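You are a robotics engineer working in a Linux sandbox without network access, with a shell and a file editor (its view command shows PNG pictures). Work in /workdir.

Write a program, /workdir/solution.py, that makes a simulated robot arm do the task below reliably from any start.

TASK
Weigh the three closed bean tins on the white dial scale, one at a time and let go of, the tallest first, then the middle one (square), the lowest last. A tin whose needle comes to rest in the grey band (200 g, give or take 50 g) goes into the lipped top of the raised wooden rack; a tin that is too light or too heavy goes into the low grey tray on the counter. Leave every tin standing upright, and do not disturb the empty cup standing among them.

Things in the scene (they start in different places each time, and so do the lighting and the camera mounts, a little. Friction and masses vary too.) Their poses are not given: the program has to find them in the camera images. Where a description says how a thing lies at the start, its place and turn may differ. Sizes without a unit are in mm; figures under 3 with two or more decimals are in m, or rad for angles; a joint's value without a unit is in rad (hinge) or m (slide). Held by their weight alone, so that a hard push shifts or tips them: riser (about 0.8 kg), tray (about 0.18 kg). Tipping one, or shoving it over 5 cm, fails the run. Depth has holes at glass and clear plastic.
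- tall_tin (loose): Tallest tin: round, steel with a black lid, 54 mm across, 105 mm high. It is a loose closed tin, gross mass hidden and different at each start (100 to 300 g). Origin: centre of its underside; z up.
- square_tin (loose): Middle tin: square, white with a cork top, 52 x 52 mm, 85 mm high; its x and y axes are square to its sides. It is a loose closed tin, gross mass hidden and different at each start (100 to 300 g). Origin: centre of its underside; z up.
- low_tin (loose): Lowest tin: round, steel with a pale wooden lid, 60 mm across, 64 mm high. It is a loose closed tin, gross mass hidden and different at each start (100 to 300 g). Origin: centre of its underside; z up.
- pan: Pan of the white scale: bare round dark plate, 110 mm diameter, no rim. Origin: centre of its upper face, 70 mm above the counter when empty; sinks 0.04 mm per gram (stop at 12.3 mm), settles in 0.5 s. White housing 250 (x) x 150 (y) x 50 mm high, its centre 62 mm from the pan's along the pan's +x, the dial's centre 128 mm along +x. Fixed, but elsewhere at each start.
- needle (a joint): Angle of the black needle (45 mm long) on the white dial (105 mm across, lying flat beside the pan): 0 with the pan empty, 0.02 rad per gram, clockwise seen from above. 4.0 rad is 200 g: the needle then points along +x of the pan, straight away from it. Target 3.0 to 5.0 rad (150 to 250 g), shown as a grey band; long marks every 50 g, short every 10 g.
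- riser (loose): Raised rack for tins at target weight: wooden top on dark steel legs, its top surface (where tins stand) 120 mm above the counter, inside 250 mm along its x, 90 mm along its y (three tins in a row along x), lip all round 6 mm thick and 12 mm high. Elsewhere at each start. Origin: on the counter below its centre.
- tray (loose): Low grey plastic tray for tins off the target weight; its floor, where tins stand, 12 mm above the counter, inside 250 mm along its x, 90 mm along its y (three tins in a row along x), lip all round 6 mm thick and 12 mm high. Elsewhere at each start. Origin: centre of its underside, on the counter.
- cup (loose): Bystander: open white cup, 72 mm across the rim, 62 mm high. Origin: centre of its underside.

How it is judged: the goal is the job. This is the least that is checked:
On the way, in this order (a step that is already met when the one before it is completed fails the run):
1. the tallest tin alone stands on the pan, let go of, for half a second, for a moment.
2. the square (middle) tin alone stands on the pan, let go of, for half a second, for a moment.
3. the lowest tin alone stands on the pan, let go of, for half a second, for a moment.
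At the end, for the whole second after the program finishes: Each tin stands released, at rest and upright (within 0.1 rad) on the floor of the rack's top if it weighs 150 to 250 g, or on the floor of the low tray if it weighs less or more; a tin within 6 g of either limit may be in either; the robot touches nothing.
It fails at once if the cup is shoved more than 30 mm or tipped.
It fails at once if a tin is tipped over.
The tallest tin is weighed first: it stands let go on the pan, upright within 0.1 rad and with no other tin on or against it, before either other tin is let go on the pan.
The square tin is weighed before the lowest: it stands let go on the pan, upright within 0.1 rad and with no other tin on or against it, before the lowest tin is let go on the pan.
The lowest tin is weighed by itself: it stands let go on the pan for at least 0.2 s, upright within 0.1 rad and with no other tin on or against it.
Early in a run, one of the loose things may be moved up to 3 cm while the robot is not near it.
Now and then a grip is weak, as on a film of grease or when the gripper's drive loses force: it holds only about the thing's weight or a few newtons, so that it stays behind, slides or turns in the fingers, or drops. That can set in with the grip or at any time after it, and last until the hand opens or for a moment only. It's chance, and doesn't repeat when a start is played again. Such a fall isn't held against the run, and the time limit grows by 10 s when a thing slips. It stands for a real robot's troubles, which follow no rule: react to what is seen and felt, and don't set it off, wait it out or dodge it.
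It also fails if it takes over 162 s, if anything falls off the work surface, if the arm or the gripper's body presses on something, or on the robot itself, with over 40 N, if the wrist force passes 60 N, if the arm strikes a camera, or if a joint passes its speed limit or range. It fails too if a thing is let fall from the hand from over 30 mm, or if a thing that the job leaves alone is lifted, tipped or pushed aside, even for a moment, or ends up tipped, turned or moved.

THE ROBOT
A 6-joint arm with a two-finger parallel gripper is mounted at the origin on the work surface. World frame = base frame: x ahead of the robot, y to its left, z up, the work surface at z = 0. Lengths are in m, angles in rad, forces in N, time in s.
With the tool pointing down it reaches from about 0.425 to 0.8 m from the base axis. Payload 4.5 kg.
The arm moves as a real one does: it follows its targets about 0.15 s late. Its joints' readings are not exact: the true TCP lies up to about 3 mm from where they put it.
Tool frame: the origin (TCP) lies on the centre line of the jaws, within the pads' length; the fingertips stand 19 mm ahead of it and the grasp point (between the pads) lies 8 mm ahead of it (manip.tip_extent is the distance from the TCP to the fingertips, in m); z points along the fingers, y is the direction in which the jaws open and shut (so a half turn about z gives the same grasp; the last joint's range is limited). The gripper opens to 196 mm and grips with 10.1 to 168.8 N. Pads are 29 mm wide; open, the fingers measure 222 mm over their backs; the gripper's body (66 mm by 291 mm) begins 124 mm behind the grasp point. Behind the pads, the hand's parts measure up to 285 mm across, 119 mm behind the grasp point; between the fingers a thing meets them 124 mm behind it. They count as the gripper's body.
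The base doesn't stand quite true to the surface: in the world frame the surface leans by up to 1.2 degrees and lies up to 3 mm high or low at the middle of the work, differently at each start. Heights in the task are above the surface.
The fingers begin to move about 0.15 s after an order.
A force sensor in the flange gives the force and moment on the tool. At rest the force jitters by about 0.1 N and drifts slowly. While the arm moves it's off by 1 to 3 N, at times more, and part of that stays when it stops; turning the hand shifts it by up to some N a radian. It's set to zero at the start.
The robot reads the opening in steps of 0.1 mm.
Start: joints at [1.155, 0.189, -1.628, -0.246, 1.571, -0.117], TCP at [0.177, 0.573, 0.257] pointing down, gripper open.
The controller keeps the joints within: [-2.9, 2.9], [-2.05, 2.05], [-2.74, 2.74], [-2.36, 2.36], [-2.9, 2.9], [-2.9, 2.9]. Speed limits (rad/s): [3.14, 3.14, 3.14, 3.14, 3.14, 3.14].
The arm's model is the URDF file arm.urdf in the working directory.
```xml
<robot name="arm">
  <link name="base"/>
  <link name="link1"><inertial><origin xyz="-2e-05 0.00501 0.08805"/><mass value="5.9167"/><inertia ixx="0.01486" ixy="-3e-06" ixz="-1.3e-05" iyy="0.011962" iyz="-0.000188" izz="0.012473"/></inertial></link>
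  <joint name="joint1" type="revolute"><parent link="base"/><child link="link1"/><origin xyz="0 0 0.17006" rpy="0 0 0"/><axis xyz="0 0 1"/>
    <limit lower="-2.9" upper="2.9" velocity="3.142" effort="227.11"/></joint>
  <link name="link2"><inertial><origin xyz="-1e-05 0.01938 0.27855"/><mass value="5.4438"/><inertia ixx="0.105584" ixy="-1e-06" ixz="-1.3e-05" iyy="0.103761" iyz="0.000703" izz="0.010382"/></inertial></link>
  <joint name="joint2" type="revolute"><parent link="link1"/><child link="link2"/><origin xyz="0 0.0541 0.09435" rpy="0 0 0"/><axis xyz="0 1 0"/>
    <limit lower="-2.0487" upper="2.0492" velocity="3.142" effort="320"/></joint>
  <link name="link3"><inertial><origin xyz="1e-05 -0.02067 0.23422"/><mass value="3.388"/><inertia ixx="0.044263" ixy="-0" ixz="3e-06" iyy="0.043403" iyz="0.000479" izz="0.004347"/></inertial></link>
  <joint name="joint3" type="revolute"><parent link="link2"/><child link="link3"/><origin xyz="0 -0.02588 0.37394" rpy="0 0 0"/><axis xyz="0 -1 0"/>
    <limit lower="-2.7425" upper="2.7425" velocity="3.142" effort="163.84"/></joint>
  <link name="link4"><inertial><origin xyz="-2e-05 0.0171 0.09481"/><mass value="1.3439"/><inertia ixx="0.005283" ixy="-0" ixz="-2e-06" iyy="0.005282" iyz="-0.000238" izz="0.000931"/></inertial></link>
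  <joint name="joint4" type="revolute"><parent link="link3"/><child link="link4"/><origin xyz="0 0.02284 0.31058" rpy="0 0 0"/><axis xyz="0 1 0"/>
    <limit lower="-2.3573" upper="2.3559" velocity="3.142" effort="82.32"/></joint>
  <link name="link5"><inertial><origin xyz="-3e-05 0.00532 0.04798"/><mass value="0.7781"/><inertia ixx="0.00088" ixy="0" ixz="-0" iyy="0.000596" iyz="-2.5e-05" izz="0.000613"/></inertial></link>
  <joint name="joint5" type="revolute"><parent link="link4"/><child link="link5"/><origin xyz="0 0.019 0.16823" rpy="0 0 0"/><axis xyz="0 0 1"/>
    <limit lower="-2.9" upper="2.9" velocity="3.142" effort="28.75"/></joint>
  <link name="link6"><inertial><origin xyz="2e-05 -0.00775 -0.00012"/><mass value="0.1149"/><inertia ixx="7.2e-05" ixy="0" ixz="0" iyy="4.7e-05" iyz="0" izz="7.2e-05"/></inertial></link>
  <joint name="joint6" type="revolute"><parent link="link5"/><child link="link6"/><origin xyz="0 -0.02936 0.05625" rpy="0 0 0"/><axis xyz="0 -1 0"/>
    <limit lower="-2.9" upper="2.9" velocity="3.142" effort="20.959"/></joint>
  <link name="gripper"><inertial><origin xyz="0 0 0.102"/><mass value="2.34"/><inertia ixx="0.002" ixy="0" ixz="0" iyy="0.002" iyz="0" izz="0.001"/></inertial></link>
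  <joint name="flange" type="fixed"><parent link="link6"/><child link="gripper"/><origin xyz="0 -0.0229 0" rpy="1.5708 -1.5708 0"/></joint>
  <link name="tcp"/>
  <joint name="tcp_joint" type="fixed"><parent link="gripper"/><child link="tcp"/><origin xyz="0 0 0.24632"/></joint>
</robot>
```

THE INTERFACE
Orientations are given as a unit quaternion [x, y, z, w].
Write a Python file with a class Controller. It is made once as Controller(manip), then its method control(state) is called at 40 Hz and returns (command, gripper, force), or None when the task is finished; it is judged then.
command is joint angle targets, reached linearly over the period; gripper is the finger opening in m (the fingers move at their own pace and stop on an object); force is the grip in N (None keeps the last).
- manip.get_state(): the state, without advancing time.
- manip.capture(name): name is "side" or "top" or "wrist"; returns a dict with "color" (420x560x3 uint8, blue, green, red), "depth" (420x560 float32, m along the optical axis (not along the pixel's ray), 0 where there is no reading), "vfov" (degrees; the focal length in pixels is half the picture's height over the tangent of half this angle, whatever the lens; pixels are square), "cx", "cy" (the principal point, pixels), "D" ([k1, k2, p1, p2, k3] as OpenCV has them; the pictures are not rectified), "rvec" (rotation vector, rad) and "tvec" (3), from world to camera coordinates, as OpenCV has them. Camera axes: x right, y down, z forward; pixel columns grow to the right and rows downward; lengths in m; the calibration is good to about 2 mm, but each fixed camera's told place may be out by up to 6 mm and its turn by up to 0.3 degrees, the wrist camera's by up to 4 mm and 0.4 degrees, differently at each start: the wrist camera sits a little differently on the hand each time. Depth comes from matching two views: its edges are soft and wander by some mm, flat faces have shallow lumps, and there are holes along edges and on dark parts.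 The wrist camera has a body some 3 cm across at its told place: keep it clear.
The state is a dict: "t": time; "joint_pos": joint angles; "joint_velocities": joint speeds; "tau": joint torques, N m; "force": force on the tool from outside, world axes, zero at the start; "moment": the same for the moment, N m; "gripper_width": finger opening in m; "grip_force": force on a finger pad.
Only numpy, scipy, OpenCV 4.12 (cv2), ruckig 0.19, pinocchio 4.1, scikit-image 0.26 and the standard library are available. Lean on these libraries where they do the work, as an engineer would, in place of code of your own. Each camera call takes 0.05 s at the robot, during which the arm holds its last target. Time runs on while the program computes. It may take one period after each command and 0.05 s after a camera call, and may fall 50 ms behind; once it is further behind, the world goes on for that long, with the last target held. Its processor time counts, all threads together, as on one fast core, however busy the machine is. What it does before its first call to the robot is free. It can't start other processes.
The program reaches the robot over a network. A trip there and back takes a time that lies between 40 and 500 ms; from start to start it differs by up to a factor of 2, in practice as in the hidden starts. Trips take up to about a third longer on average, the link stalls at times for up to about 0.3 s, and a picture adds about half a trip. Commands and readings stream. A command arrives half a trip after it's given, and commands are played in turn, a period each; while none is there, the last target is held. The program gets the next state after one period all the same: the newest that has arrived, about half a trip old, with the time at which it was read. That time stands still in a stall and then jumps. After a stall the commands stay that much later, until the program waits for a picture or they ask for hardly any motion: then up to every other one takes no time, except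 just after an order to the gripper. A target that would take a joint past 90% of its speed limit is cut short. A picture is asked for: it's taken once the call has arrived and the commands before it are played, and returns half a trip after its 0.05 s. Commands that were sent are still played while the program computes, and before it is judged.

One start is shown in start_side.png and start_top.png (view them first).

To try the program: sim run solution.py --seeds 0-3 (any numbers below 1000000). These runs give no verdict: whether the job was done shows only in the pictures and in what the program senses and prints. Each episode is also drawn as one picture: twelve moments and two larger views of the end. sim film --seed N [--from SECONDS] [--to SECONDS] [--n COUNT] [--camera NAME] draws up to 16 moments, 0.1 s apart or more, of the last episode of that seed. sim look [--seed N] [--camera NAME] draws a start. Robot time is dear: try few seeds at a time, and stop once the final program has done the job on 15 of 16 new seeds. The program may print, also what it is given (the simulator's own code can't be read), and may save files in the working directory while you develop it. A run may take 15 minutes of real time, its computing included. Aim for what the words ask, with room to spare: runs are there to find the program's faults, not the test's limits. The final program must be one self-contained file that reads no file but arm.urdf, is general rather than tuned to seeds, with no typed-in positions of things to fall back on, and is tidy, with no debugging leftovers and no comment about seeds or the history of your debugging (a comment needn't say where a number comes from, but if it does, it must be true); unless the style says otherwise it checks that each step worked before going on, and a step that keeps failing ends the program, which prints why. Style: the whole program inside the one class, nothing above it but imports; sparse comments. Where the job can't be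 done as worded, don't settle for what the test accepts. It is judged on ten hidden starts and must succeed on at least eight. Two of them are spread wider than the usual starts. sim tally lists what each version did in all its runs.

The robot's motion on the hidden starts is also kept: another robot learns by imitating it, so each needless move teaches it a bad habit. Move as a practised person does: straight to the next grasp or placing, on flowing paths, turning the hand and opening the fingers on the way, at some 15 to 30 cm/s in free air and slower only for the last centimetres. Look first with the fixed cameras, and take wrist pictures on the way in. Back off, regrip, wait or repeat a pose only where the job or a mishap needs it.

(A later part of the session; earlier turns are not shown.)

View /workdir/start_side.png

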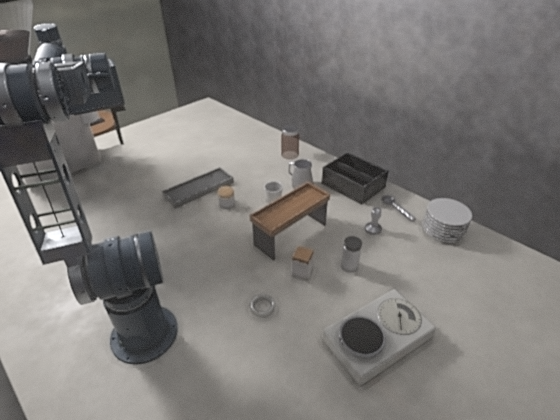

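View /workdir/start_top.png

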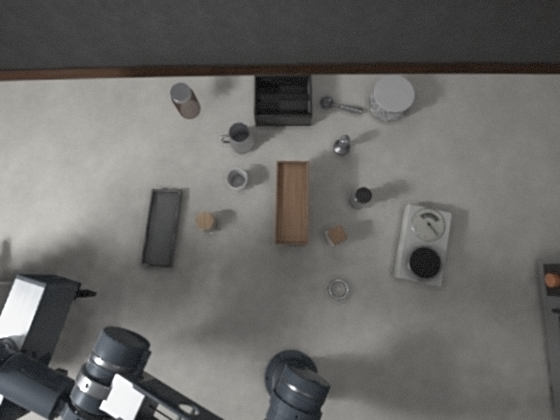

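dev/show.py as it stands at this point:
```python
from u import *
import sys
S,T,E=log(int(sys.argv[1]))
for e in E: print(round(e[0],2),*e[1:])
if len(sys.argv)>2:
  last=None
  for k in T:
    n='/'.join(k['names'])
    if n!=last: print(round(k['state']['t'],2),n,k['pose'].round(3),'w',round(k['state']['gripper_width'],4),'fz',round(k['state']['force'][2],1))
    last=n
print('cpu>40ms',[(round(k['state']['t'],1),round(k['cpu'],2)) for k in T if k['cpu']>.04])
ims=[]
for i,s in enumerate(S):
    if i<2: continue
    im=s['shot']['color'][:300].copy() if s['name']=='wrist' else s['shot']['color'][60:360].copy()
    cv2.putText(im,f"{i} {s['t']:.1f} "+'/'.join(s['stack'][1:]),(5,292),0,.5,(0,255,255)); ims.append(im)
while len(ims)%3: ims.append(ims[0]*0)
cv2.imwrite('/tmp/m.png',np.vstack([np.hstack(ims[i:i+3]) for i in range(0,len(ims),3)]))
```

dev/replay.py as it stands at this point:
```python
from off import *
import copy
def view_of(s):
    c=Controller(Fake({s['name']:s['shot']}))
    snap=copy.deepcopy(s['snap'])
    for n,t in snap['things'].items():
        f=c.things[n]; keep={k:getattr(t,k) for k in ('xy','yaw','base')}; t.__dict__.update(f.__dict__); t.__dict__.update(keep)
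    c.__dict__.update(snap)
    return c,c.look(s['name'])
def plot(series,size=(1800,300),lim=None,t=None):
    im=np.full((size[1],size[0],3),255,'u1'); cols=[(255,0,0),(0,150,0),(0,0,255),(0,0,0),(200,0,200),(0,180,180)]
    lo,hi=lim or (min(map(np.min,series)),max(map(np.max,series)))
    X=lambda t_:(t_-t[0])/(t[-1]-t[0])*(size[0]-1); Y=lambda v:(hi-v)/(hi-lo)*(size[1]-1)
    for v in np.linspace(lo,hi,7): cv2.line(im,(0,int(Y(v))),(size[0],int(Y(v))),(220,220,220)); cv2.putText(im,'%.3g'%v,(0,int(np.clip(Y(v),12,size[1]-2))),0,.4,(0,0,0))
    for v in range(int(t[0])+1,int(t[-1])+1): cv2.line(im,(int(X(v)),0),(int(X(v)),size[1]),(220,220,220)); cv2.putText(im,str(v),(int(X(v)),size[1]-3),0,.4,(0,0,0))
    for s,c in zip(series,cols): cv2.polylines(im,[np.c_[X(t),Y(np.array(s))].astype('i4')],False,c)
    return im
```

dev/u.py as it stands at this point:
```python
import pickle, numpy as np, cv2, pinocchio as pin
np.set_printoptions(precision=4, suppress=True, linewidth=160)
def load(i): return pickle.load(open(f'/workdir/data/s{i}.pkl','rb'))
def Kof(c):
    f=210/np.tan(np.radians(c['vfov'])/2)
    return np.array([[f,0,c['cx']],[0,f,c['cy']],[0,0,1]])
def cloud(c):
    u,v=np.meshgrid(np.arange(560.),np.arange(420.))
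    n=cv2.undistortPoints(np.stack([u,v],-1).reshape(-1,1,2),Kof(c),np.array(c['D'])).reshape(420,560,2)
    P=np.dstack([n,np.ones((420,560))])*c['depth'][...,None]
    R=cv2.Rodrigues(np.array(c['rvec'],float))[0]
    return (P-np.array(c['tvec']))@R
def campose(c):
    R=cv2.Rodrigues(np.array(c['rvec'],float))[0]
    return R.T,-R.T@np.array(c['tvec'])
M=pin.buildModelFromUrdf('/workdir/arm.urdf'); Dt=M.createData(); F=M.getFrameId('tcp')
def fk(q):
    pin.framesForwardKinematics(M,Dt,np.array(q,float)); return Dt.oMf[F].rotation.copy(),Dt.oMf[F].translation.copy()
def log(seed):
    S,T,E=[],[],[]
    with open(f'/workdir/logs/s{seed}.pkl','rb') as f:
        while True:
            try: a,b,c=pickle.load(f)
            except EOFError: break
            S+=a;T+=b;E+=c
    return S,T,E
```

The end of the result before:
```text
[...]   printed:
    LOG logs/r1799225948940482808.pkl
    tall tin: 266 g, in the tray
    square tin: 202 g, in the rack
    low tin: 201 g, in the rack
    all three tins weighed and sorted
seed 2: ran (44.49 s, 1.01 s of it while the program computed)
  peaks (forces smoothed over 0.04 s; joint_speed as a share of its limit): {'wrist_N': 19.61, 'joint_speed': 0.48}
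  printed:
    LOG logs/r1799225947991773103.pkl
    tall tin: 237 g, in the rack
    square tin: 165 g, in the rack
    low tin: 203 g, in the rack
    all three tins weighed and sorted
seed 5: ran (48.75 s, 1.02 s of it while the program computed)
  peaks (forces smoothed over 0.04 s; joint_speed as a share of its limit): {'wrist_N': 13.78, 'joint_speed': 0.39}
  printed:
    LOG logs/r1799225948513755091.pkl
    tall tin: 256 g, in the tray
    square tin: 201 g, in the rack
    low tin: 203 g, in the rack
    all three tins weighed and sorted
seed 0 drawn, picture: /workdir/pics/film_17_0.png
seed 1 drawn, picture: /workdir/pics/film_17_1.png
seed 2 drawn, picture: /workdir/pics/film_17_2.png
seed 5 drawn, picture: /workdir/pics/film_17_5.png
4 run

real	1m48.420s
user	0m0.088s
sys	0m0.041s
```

```bash
cd /workdir; python3 dev/show.py 0 v
```

View /tmp/m.png

View /workdir/pics/film_17_0.png

```text
0.0 locate rack top True 0.92 [0.4665 0.0768 3.04  ] moved [ 2.  2. 40.]
0.0 locate tray top True 0.82 [ 0.6385 -0.2292  0.02  ] moved [-2.  0. 20.]
0.0 locate scale top True 0.94 [0.5025 0.4068 3.06  ] moved [-2.  4. 60.]
0.0 locate tall top True 0.34 [0.5145 0.1248 0.    ] moved [2. 2. 0.]
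0.0 locate square top True 0.6 [0.4255 0.1608 1.3167] moved [  1.    2.  -83.3]
0.0 locate low top True 0.7 [ 0.6615 -0.0552  0.    ] moved [1. 2. 0.]
0.0 locate pan top True 0.6 [0.4455 0.4158 0.    ] moved [-57.   9.   0.]
0.0 grasp tall [0.512 0.112 0.053 1.381 0.85 ] 0.076
2.92 locate rack wrist True 0.16 [ 0.4645  0.0808 -0.1016] moved [-2.  4.  0.]
2.92 locate tall wrist True 0.79 [0.5125 0.1408 0.    ] moved [-2. 16.  0.]
2.92 grasp tall [0.511 0.132 0.049 1.381 0.5  ] 0.076
7.9 hold [ 31.3  -0.   39.3 500. ] [ 22.3  -0.   43.9 500. ]
7.9 locate pan wrist True 0.66 [ 0.4365  0.4168 -0.0816] moved [-9.  1.  0.]
10.78 dial 178.52977193956923
11.01 dial 178.52977193956923
11.01 locate tall wrist True 0.57 [0.4355 0.4148 0.6684] moved [-1. -2.  0.]
13.47 hold [-2.   0.  53.7  0. ] [-1.   0.  53.6  0. ]
0.0 sort/pick/travel/follow [0.176 0.576 0.224 1.272 0.013] w 0.1965 fz 0.0
2.92 sort/pick/follow [0.526 0.185 0.122 1.381 0.848] w 0.076 fz -6.9
4.6 sort/pick/close/wait/follow [0.511 0.132 0.049 1.381 0.5  ] w 0.076 fz -4.2
4.97 sort/pick/slide_out/follow [0.511 0.132 0.049 1.381 0.5  ] w 0.0536 fz -2.8
5.54 sort/put/travel/follow [0.525 0.14  0.05  1.381 0.5  ] w 0.0536 fz -4.3
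7.9 sort/put/follow [0.439 0.41  0.159 0.669 0.5  ] w 0.0536 fz -5.7
8.78 sort/put/release/wait/follow [0.438 0.418 0.112 0.668 0.5  ] w 0.0536 fz -2.0
9.1 sort/weigh/follow [0.438 0.418 0.112 0.668 0.5  ] w 0.0703 fz -3.3
9.97 sort/weigh/wait/follow [0.437 0.417 0.117 0.668 0.   ] w 0.078 fz -0.4
11.01 sort/regrip/close/wait/follow [0.437 0.417 0.117 0.668 0.   ] w 0.078 fz -0.1
11.54 sort/put/travel/follow [0.437 0.417 0.117 0.668 0.   ] w 0.0536 fz -0.2
13.47  [ 0.389  0.089  0.223 -0.101  0.   ] w 0.0536 fz -1.7
cpu>40ms [(0.0, 1.07), (2.9, 0.45), (5.0, 0.28), (7.9, 0.08), (10.8, 0.12), (13.5, 0.16)]
```

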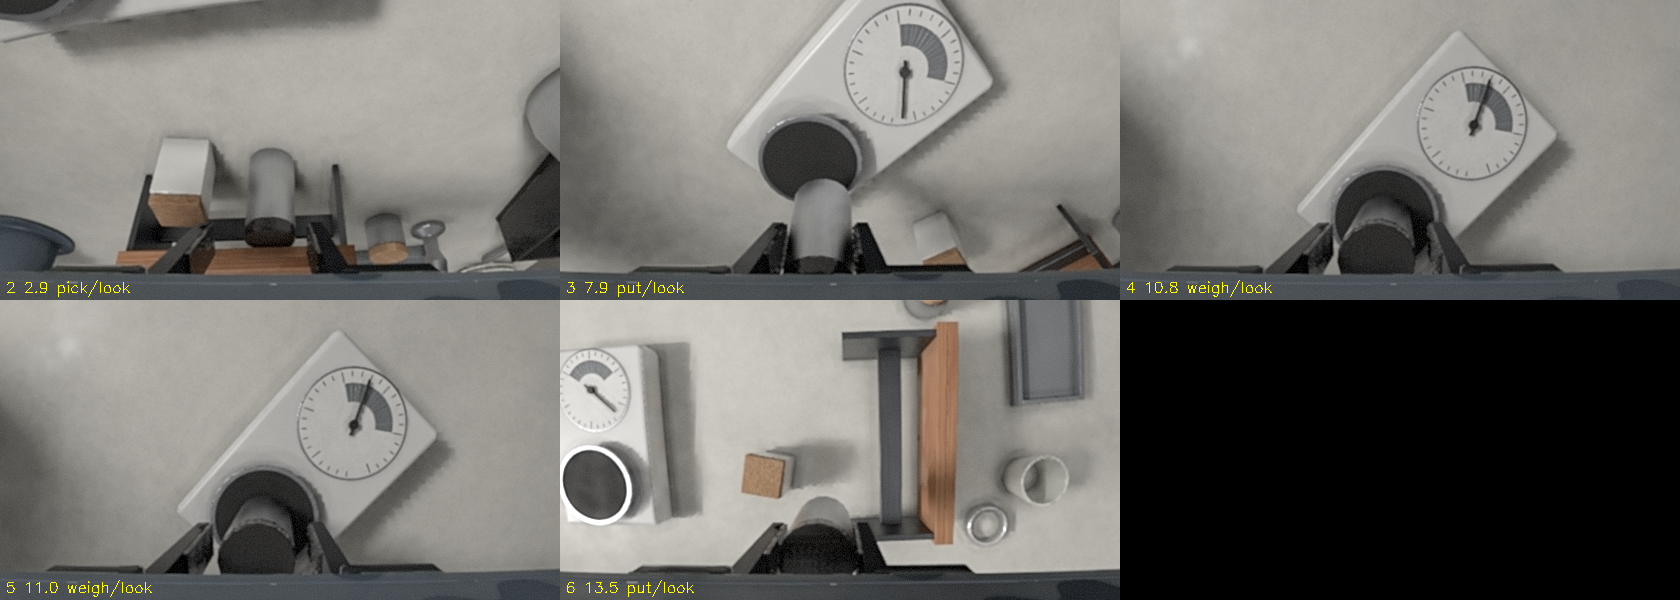

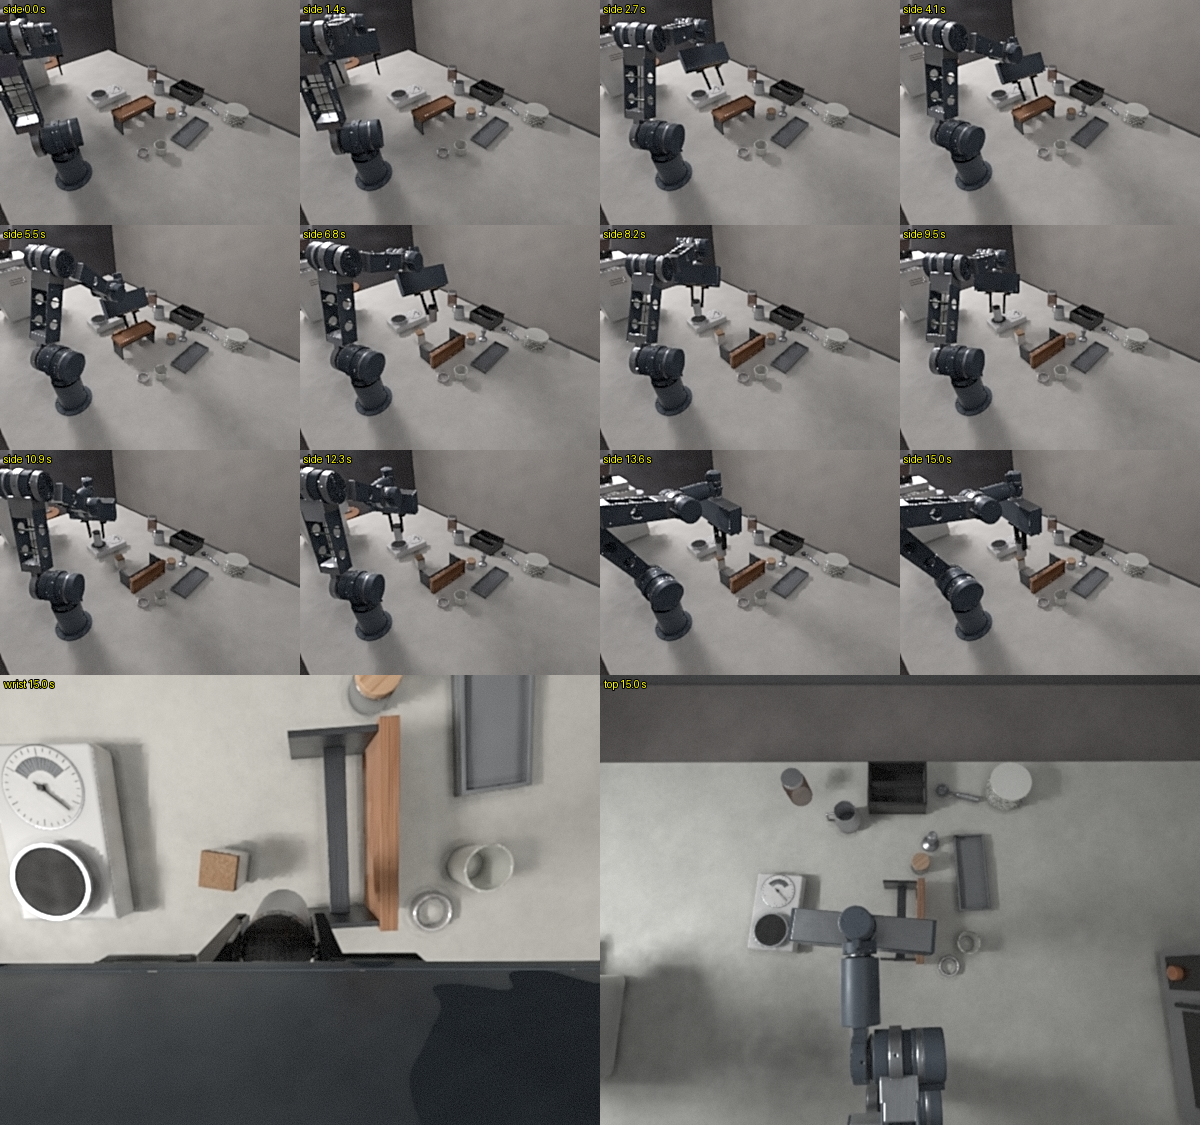

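```bash
cd /workdir; cat > dev/sdf.py <<'E'
from replay import *
from scipy.optimize import least_squares
def refine(tin,view,fs=.0015):
    P=view.points[view.solid]
    P=P[(np.hypot(*(P[:,:2]-tin.xy).T)<tin.width*.71+.012)&(P[:,2]>tin.base+.015)&(P[:,2]<tin.base+tin.height+.004)]
    def dist(f):
        c,s=np.cos(f[2]),np.sin(f[2]); x,y=((P[:,:2]-f[:2])@[[c,-s],[s,c]]).T
        w=np.hypot(x,y) if tin.round else np.maximum(abs(x),abs(y))
        return np.maximum(w-tin.width/2,P[:,2]-f[3])
    r=least_squares(dist,np.r_[tin.xy,tin.yaw,tin.base+tin.height],loss='cauchy',f_scale=fs,x_scale=[1,1,30,1],max_nfev=25)
    return r.x,len(P),(P[:,2]<tin.base+tin.height-.005).sum()
ims=[]
for seed in sys.argv[1:]:
  S,T,E=log(int(seed)); k=0
  for i,s in enumerate(S):
    if 'pick' in s['stack'] and k<3:
        c,v=view_of(s); tin=c.things[c.TINS[k]]; k+=1
        c.locate(tin,v,.05); f,n,ns=refine(tin,v)
        h=[e for e in E if e[1]=='hold' and e[0]>s['t']][0]
        yaw=[e for e in E if e[1]=='grasp' and e[0]>=s['t']][0][3][3]
        d=(f[:2]-tin.xy)*1000; ax=np.array([np.cos(yaw),np.sin(yaw)])
        print(seed,tin.name,'sdf-tmpl x,y %.1f %.1f'%(d@ax,d@[-ax[1],ax[0]]),'yaw %.3f'%(f[2]-tin.yaw),'top %.1f'%((f[3]-tin.height)*1000),n,ns,'| in hand dx,dz',(h[3]-h[2])[[0,2]])
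        im=c.rectify(v,[v.colour],tin.xy,tin.height,150,.0003)[0]; im=np.clip(im*1.5,0,255).astype('u1')
        t2=copy.copy(tin); t2.xy=f[:2]; t2.yaw=f[2]
        for t,col in ((tin,(0,0,255)),(t2,(0,255,0))):
            o=c.outline(t); cv2.polylines(im,[cv2.convexHull(((o[:,:2]-tin.xy)/.0003+150).astype('i4'))],True,col)
        ims.append(im)
while len(ims)%6: ims.append(ims[0]*0)
cv2.imwrite('/tmp/m.png',np.vstack([np.hstack(ims[i:i+6]) for i in range(0,len(ims),6)]))
E
python3 dev/sdf.py 0 1 2 5; for s in 1 2 5; do python3 - <<E
import sys; sys.path.insert(0,'dev')
from u import *
S,T,E=log($s)
for e in E:
    if e[1]!='grasp' and 'top' not in [x for x in e if isinstance(x,str)]: print(round(e[0],2),*e[1:])
E
done
```

View /tmp/m.png

```text
0 tall sdf-tmpl x,y -9.7 -1.1 yaw 1.393 top -0.1 3780 2883 | in hand dx,dz [-9.   4.6]
1 tall sdf-tmpl x,y -0.4 -2.3 yaw 737.787 top -0.3 1964 56 | in hand dx,dz [-19.    1.4]
1 square sdf-tmpl x,y -1.0 2.0 yaw -0.008 top -0.4 2524 108 | in hand dx,dz [-0.3  1.4]
1 low sdf-tmpl x,y -1.2 -2.7 yaw 3994.419 top -0.2 2580 30 | in hand dx,dz [-0.7  1. ]
2 tall sdf-tmpl x,y -0.8 0.7 yaw 17.170 top 0.1 2160 73 | in hand dx,dz [-1.6  4.9]
2 square sdf-tmpl x,y -2.2 2.2 yaw 0.029 top -0.2 2470 120 | in hand dx,dz [-2.6  0.6]
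2 low sdf-tmpl x,y 1.3 1.9 yaw 1002.804 top 0.1 1706 19 | in hand dx,dz [-2.2  0.9]
5 tall sdf-tmpl x,y -0.3 -0.5 yaw -2665.941 top 0.2 2275 34 | in hand dx,dz [-0.7 -0.1]
5 square sdf-tmpl x,y -0.2 2.0 yaw -0.015 top 0.1 1901 52 | in hand dx,dz [-0.6  0. ]
5 low sdf-tmpl x,y 0.2 -2.5 yaw -27530.368 top 0.1 2714 16 | in hand dx,dz [-0.1  0. ]
3.8 locate rack wrist False -0.0 [ 0.3909 -0.2506  0.1   ] moved [0. 0. 0.]
3.8 locate tall wrist True 0.74 [ 0.5529 -0.1016  0.    ] moved [  9. -11.   0.]
8.68 hold [-0.   0.  47.3 -0. ] [-19.    0.   48.7  -0. ]
8.68 locate pan wrist True 0.51 [0.3589 0.3364 0.2   ] moved [ 3. -8.  0.]
10.97 dial 260.4225879342941
11.21 dial 263.04058181228555
11.5 dial 264.78591106427984
11.75 dial 265.658575690277
11.75 locate tall wrist True 0.2 [0.3589 0.3374 0.7   ] moved [0. 1. 0.]
14.6 hold [-18.4  -0.   52.8  -0. ] [-18.5  -0.   53.6  -0. ]
14.6 locate tray wrist True 0.7 [ 0.5629  0.0074 -0.02  ] moved [  6. -10.   0.]
16.52 locate tall wrist True 0.25 [ 0.488   0.0059 -0.02  ] moved [ 3. -3.  0.]
18.1 locate rack wrist False 0.0 [ 0.3909 -0.2506  0.1   ] moved [0. 0. 0.]
18.1 locate square wrist True 0.79 [0.5419 0.1174 1.4   ] moved [  8.   -7.  -83.3]
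22.15 hold [ 0.   0.  38.3  0. ] [-0.3  0.  39.7  0. ]
22.15 locate pan wrist True 0.19 [0.3589 0.3394 0.2   ] moved [0. 3. 0.]
24.2 dial 199.37515552203223
24.46 dial 200.68415246102802
24.7 dial 201.55681708702514
24.7 locate square wrist True 0.62 [ 0.3589  0.3394 -0.05  ] moved [0. 0. 0.]
28.28 hold [-0.3  0.  41.2  0. ] [-0.2  0.  42.   0. ]
28.28 locate rack wrist True 0.75 [ 0.3989 -0.2626  0.08  ] moved [  8. -12. -20.]
30.28 locate square wrist True 0.67 [ 0.3232 -0.2718  0.08  ] moved [ 2. -3.  0.]
33.49 locate rack wrist False -0.0 [ 0.3989 -0.2626  0.08  ] moved [0. 0. 0.]
33.49 locate low wrist True 0.86 [0.7029 0.1594 0.    ] moved [11. -9.  0.]
38.09 hold [ 0.   0.  28.8  0. ] [-0.7  0.  29.8  0. ]
38.09 locate pan wrist True 0.19 [0.3599 0.3414 0.2   ] moved [1. 2. 0.]
40.14 dial 196.56048591472378
40.4 dial 199.92734218312302
40.64 dial 200.87030438940445
40.64 locate low wrist True 0.76 [ 0.3619  0.3404 -0.55  ] moved [ 2. -1.  0.]
44.19 hold [ 1.5 -0.  31.2  0. ] [-0.6 -0.  31.8  0. ]
44.19 locate rack wrist True 0.14 [ 0.3969 -0.2606  0.08  ] moved [-2.  2.  0.]
45.87 locate low wrist True 0.84 [ 0.4827 -0.2554  0.08  ] moved [ 8. -1.  0.]
4.33 locate rack wrist False 0.0 [ 0.4299  0.2632 -0.0816] moved [0. 0. 0.]
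4.33 locate tall wrist True 0.78 [ 0.5289 -0.1918  0.    ] moved [-2. -2.  0.]
7.73 hold [ 0.   0.  47.2  0. ] [-1.6  0.  52.1  0. ]
7.73 locate pan wrist True 0.33 [0.5269 0.0672 0.02  ] moved [-6. -1.  0.]
9.62 dial 234.73854876592054
9.99 dial 236.0475457049163
10.22 dial 236.9202103309135
10.22 locate tall wrist True 0.52 [0.5279 0.0652 0.52  ] moved [ 1. -2.  0.]
12.43 hold [-1.8  0.  54.7  0. ] [-1.4  0.  54.7  0. ]
12.43 locate rack wrist True 0.67 [ 0.4239  0.2632 -0.1016] moved [ -6.   0. -20.]
14.12 locate tall wrist True 0.56 [ 0.3463  0.2711 -0.1016] moved [0. 0. 0.]
16.98 locate rack wrist False 0.0 [ 0.4239  0.2632 -0.1016] moved [0. 0. 0.]
16.98 locate square wrist True 0.79 [ 0.6369 -0.1478  1.4833] moved [-2. -2.  0.]
20.39 hold [ 0.   0.  38.3  0. ] [-2.6  0.  38.9  0. ]
20.39 locate pan wrist True 0.23 [0.5269 0.0682 0.02  ] moved [0. 1. 0.]
22.55 dial 166.7253077858117
22.79 dial 165.03464246176412
23.02 dial 165.03464246176412
23.02 locate square wrist True 0.56 [0.5269 0.0682 0.02  ] moved [0. 0. 0.]
25.06 hold [-2.6  0.  38.7  0. ] [-2.4  0.  39.1  0. ]
25.06 locate rack wrist True 0.13 [ 0.4239  0.2632 -0.0816] moved [ 0.  0. 20.]
27.23 locate square wrist True 0.64 [ 0.5036  0.2548 -0.0816] moved [ 2. -2.  0.]
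29.39 locate rack wrist True 0.56 [ 0.4239  0.2632 -0.1016] moved [  0.   0. -20.]
29.39 locate low wrist True 0.85 [0.4079 0.1832 0.    ] moved [ 6. 28.  0.]
34.32 hold [ 0.   0.  28.8  0. ] [-2.2  0.  29.7  0. ]
34.32 locate pan wrist True 0.33 [0.5269 0.0672 0.02  ] moved [ 0. -1.  0.]
36.48 dial 202.44995760402543
36.72 dial 202.88628991702407
36.72 locate low wrist True 0.76 [0.5289 0.0692 0.77  ] moved [2. 2. 0.]
39.12 hold [ 0.7 -0.  31.   0. ] [-1.7 -0.  31.1  0. ]
39.12 locate rack wrist True 0.3 [ 0.4239  0.2632 -0.0816] moved [ 0.  0. 20.]
41.77 locate low wrist True 0.88 [ 0.4319  0.2622 -0.0816] moved [ 8. -1.  0.]
3.66 locate rack wrist False -0.0 [ 0.5881 -0.0802 -0.04  ] moved [0. 0. 0.]
3.66 locate tall wrist True 0.78 [0.6991 0.1488 0.    ] moved [6. 0. 0.]
8.31 hold [ 0.   0.  47.2  0. ] [-0.7  0.  47.1  0. ]
8.31 locate pan wrist True 0.31 [ 0.4011 -0.2512  0.1   ] moved [ 3. -3.  0.]
10.3 dial 255.53774752951793
10.53 dial 256.02734854709473
10.53 locate tall wrist True 0.44 [ 0.4101 -0.2472  0.6   ] moved [9. 4. 0.]
14.36 hold [ 9.   0.  50.3  0. ] [-0.8  0.  50.   0. ]
14.36 locate tray wrist True 0.71 [ 0.4581  0.4098 -0.1016] moved [  4.   0. -20.]
16.22 locate tall wrist True 0.46 [ 0.3835  0.4148 -0.1016] moved [ 3. -3.  0.]
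19.86 locate rack wrist True 0.39 [ 0.5921 -0.0782 -0.06  ] moved [  4.   2. -20.]
19.86 locate square wrist True 0.91 [ 0.6671 -0.2132  0.2   ] moved [ 4. -1.  0.]
23.58 hold [ 0.   0.  38.3  0. ] [-0.6  0.  38.3  0. ]
23.58 locate pan wrist True 0.13 [ 0.4001 -0.2492  0.1   ] moved [-1.  2.  0.]
25.59 dial 199.73021387073908
25.82 dial 200.60287849673622
25.82 locate square wrist True 0.51 [ 0.4011 -0.2502  0.1   ] moved [ 1. -1.  0.]
27.92 hold [ 0.3  0.  39.2  0. ] [-0.7  0.  38.9  0. ]
27.92 locate rack wrist True 0.7 [ 0.5921 -0.0802 -0.06  ] moved [ 0. -2.  0.]
29.51 locate square wrist True 0.54 [ 0.5163 -0.0775 -0.06  ] moved [ 2. -2.  0.]
31.76 locate rack wrist True 0.17 [ 0.5901 -0.0802 -0.06  ] moved [-2.  0.  0.]
31.76 locate low wrist True 0.84 [0.5341 0.1648 0.    ] moved [ 23. -12.   0.]
32.99 locate rack wrist False 0.02 [ 0.5901 -0.0802 -0.06  ] moved [0. 0. 0.]
32.99 locate low wrist True 0.83 [0.5341 0.1648 0.    ] moved [0. 0. 0.]
38.74 hold [ 14.   -0.   36.6 250. ] [ 13.9  -0.   36.6 250. ]
38.74 locate pan wrist True 0.39 [ 0.4011 -0.2472  0.1   ] moved [1. 2. 0.]
41.68 dial 203.0029723797671
41.91 dial 203.0029723797671
41.91 locate low wrist True 0.67 [ 0.4031 -0.2482 -0.65  ] moved [ 2. -1.  0.]
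44.65 hold [ 2.2 -0.  36.6  0. ] [ 0.7 -0.  36.3  0. ]
44.65 locate rack wrist True 0.15 [ 0.5921 -0.0782 -0.06  ] moved [2. 2. 0.]
46.15 locate low wrist True 0.83 [ 0.679  -0.0838 -0.06  ] moved [ 9. -1.  0.]
```

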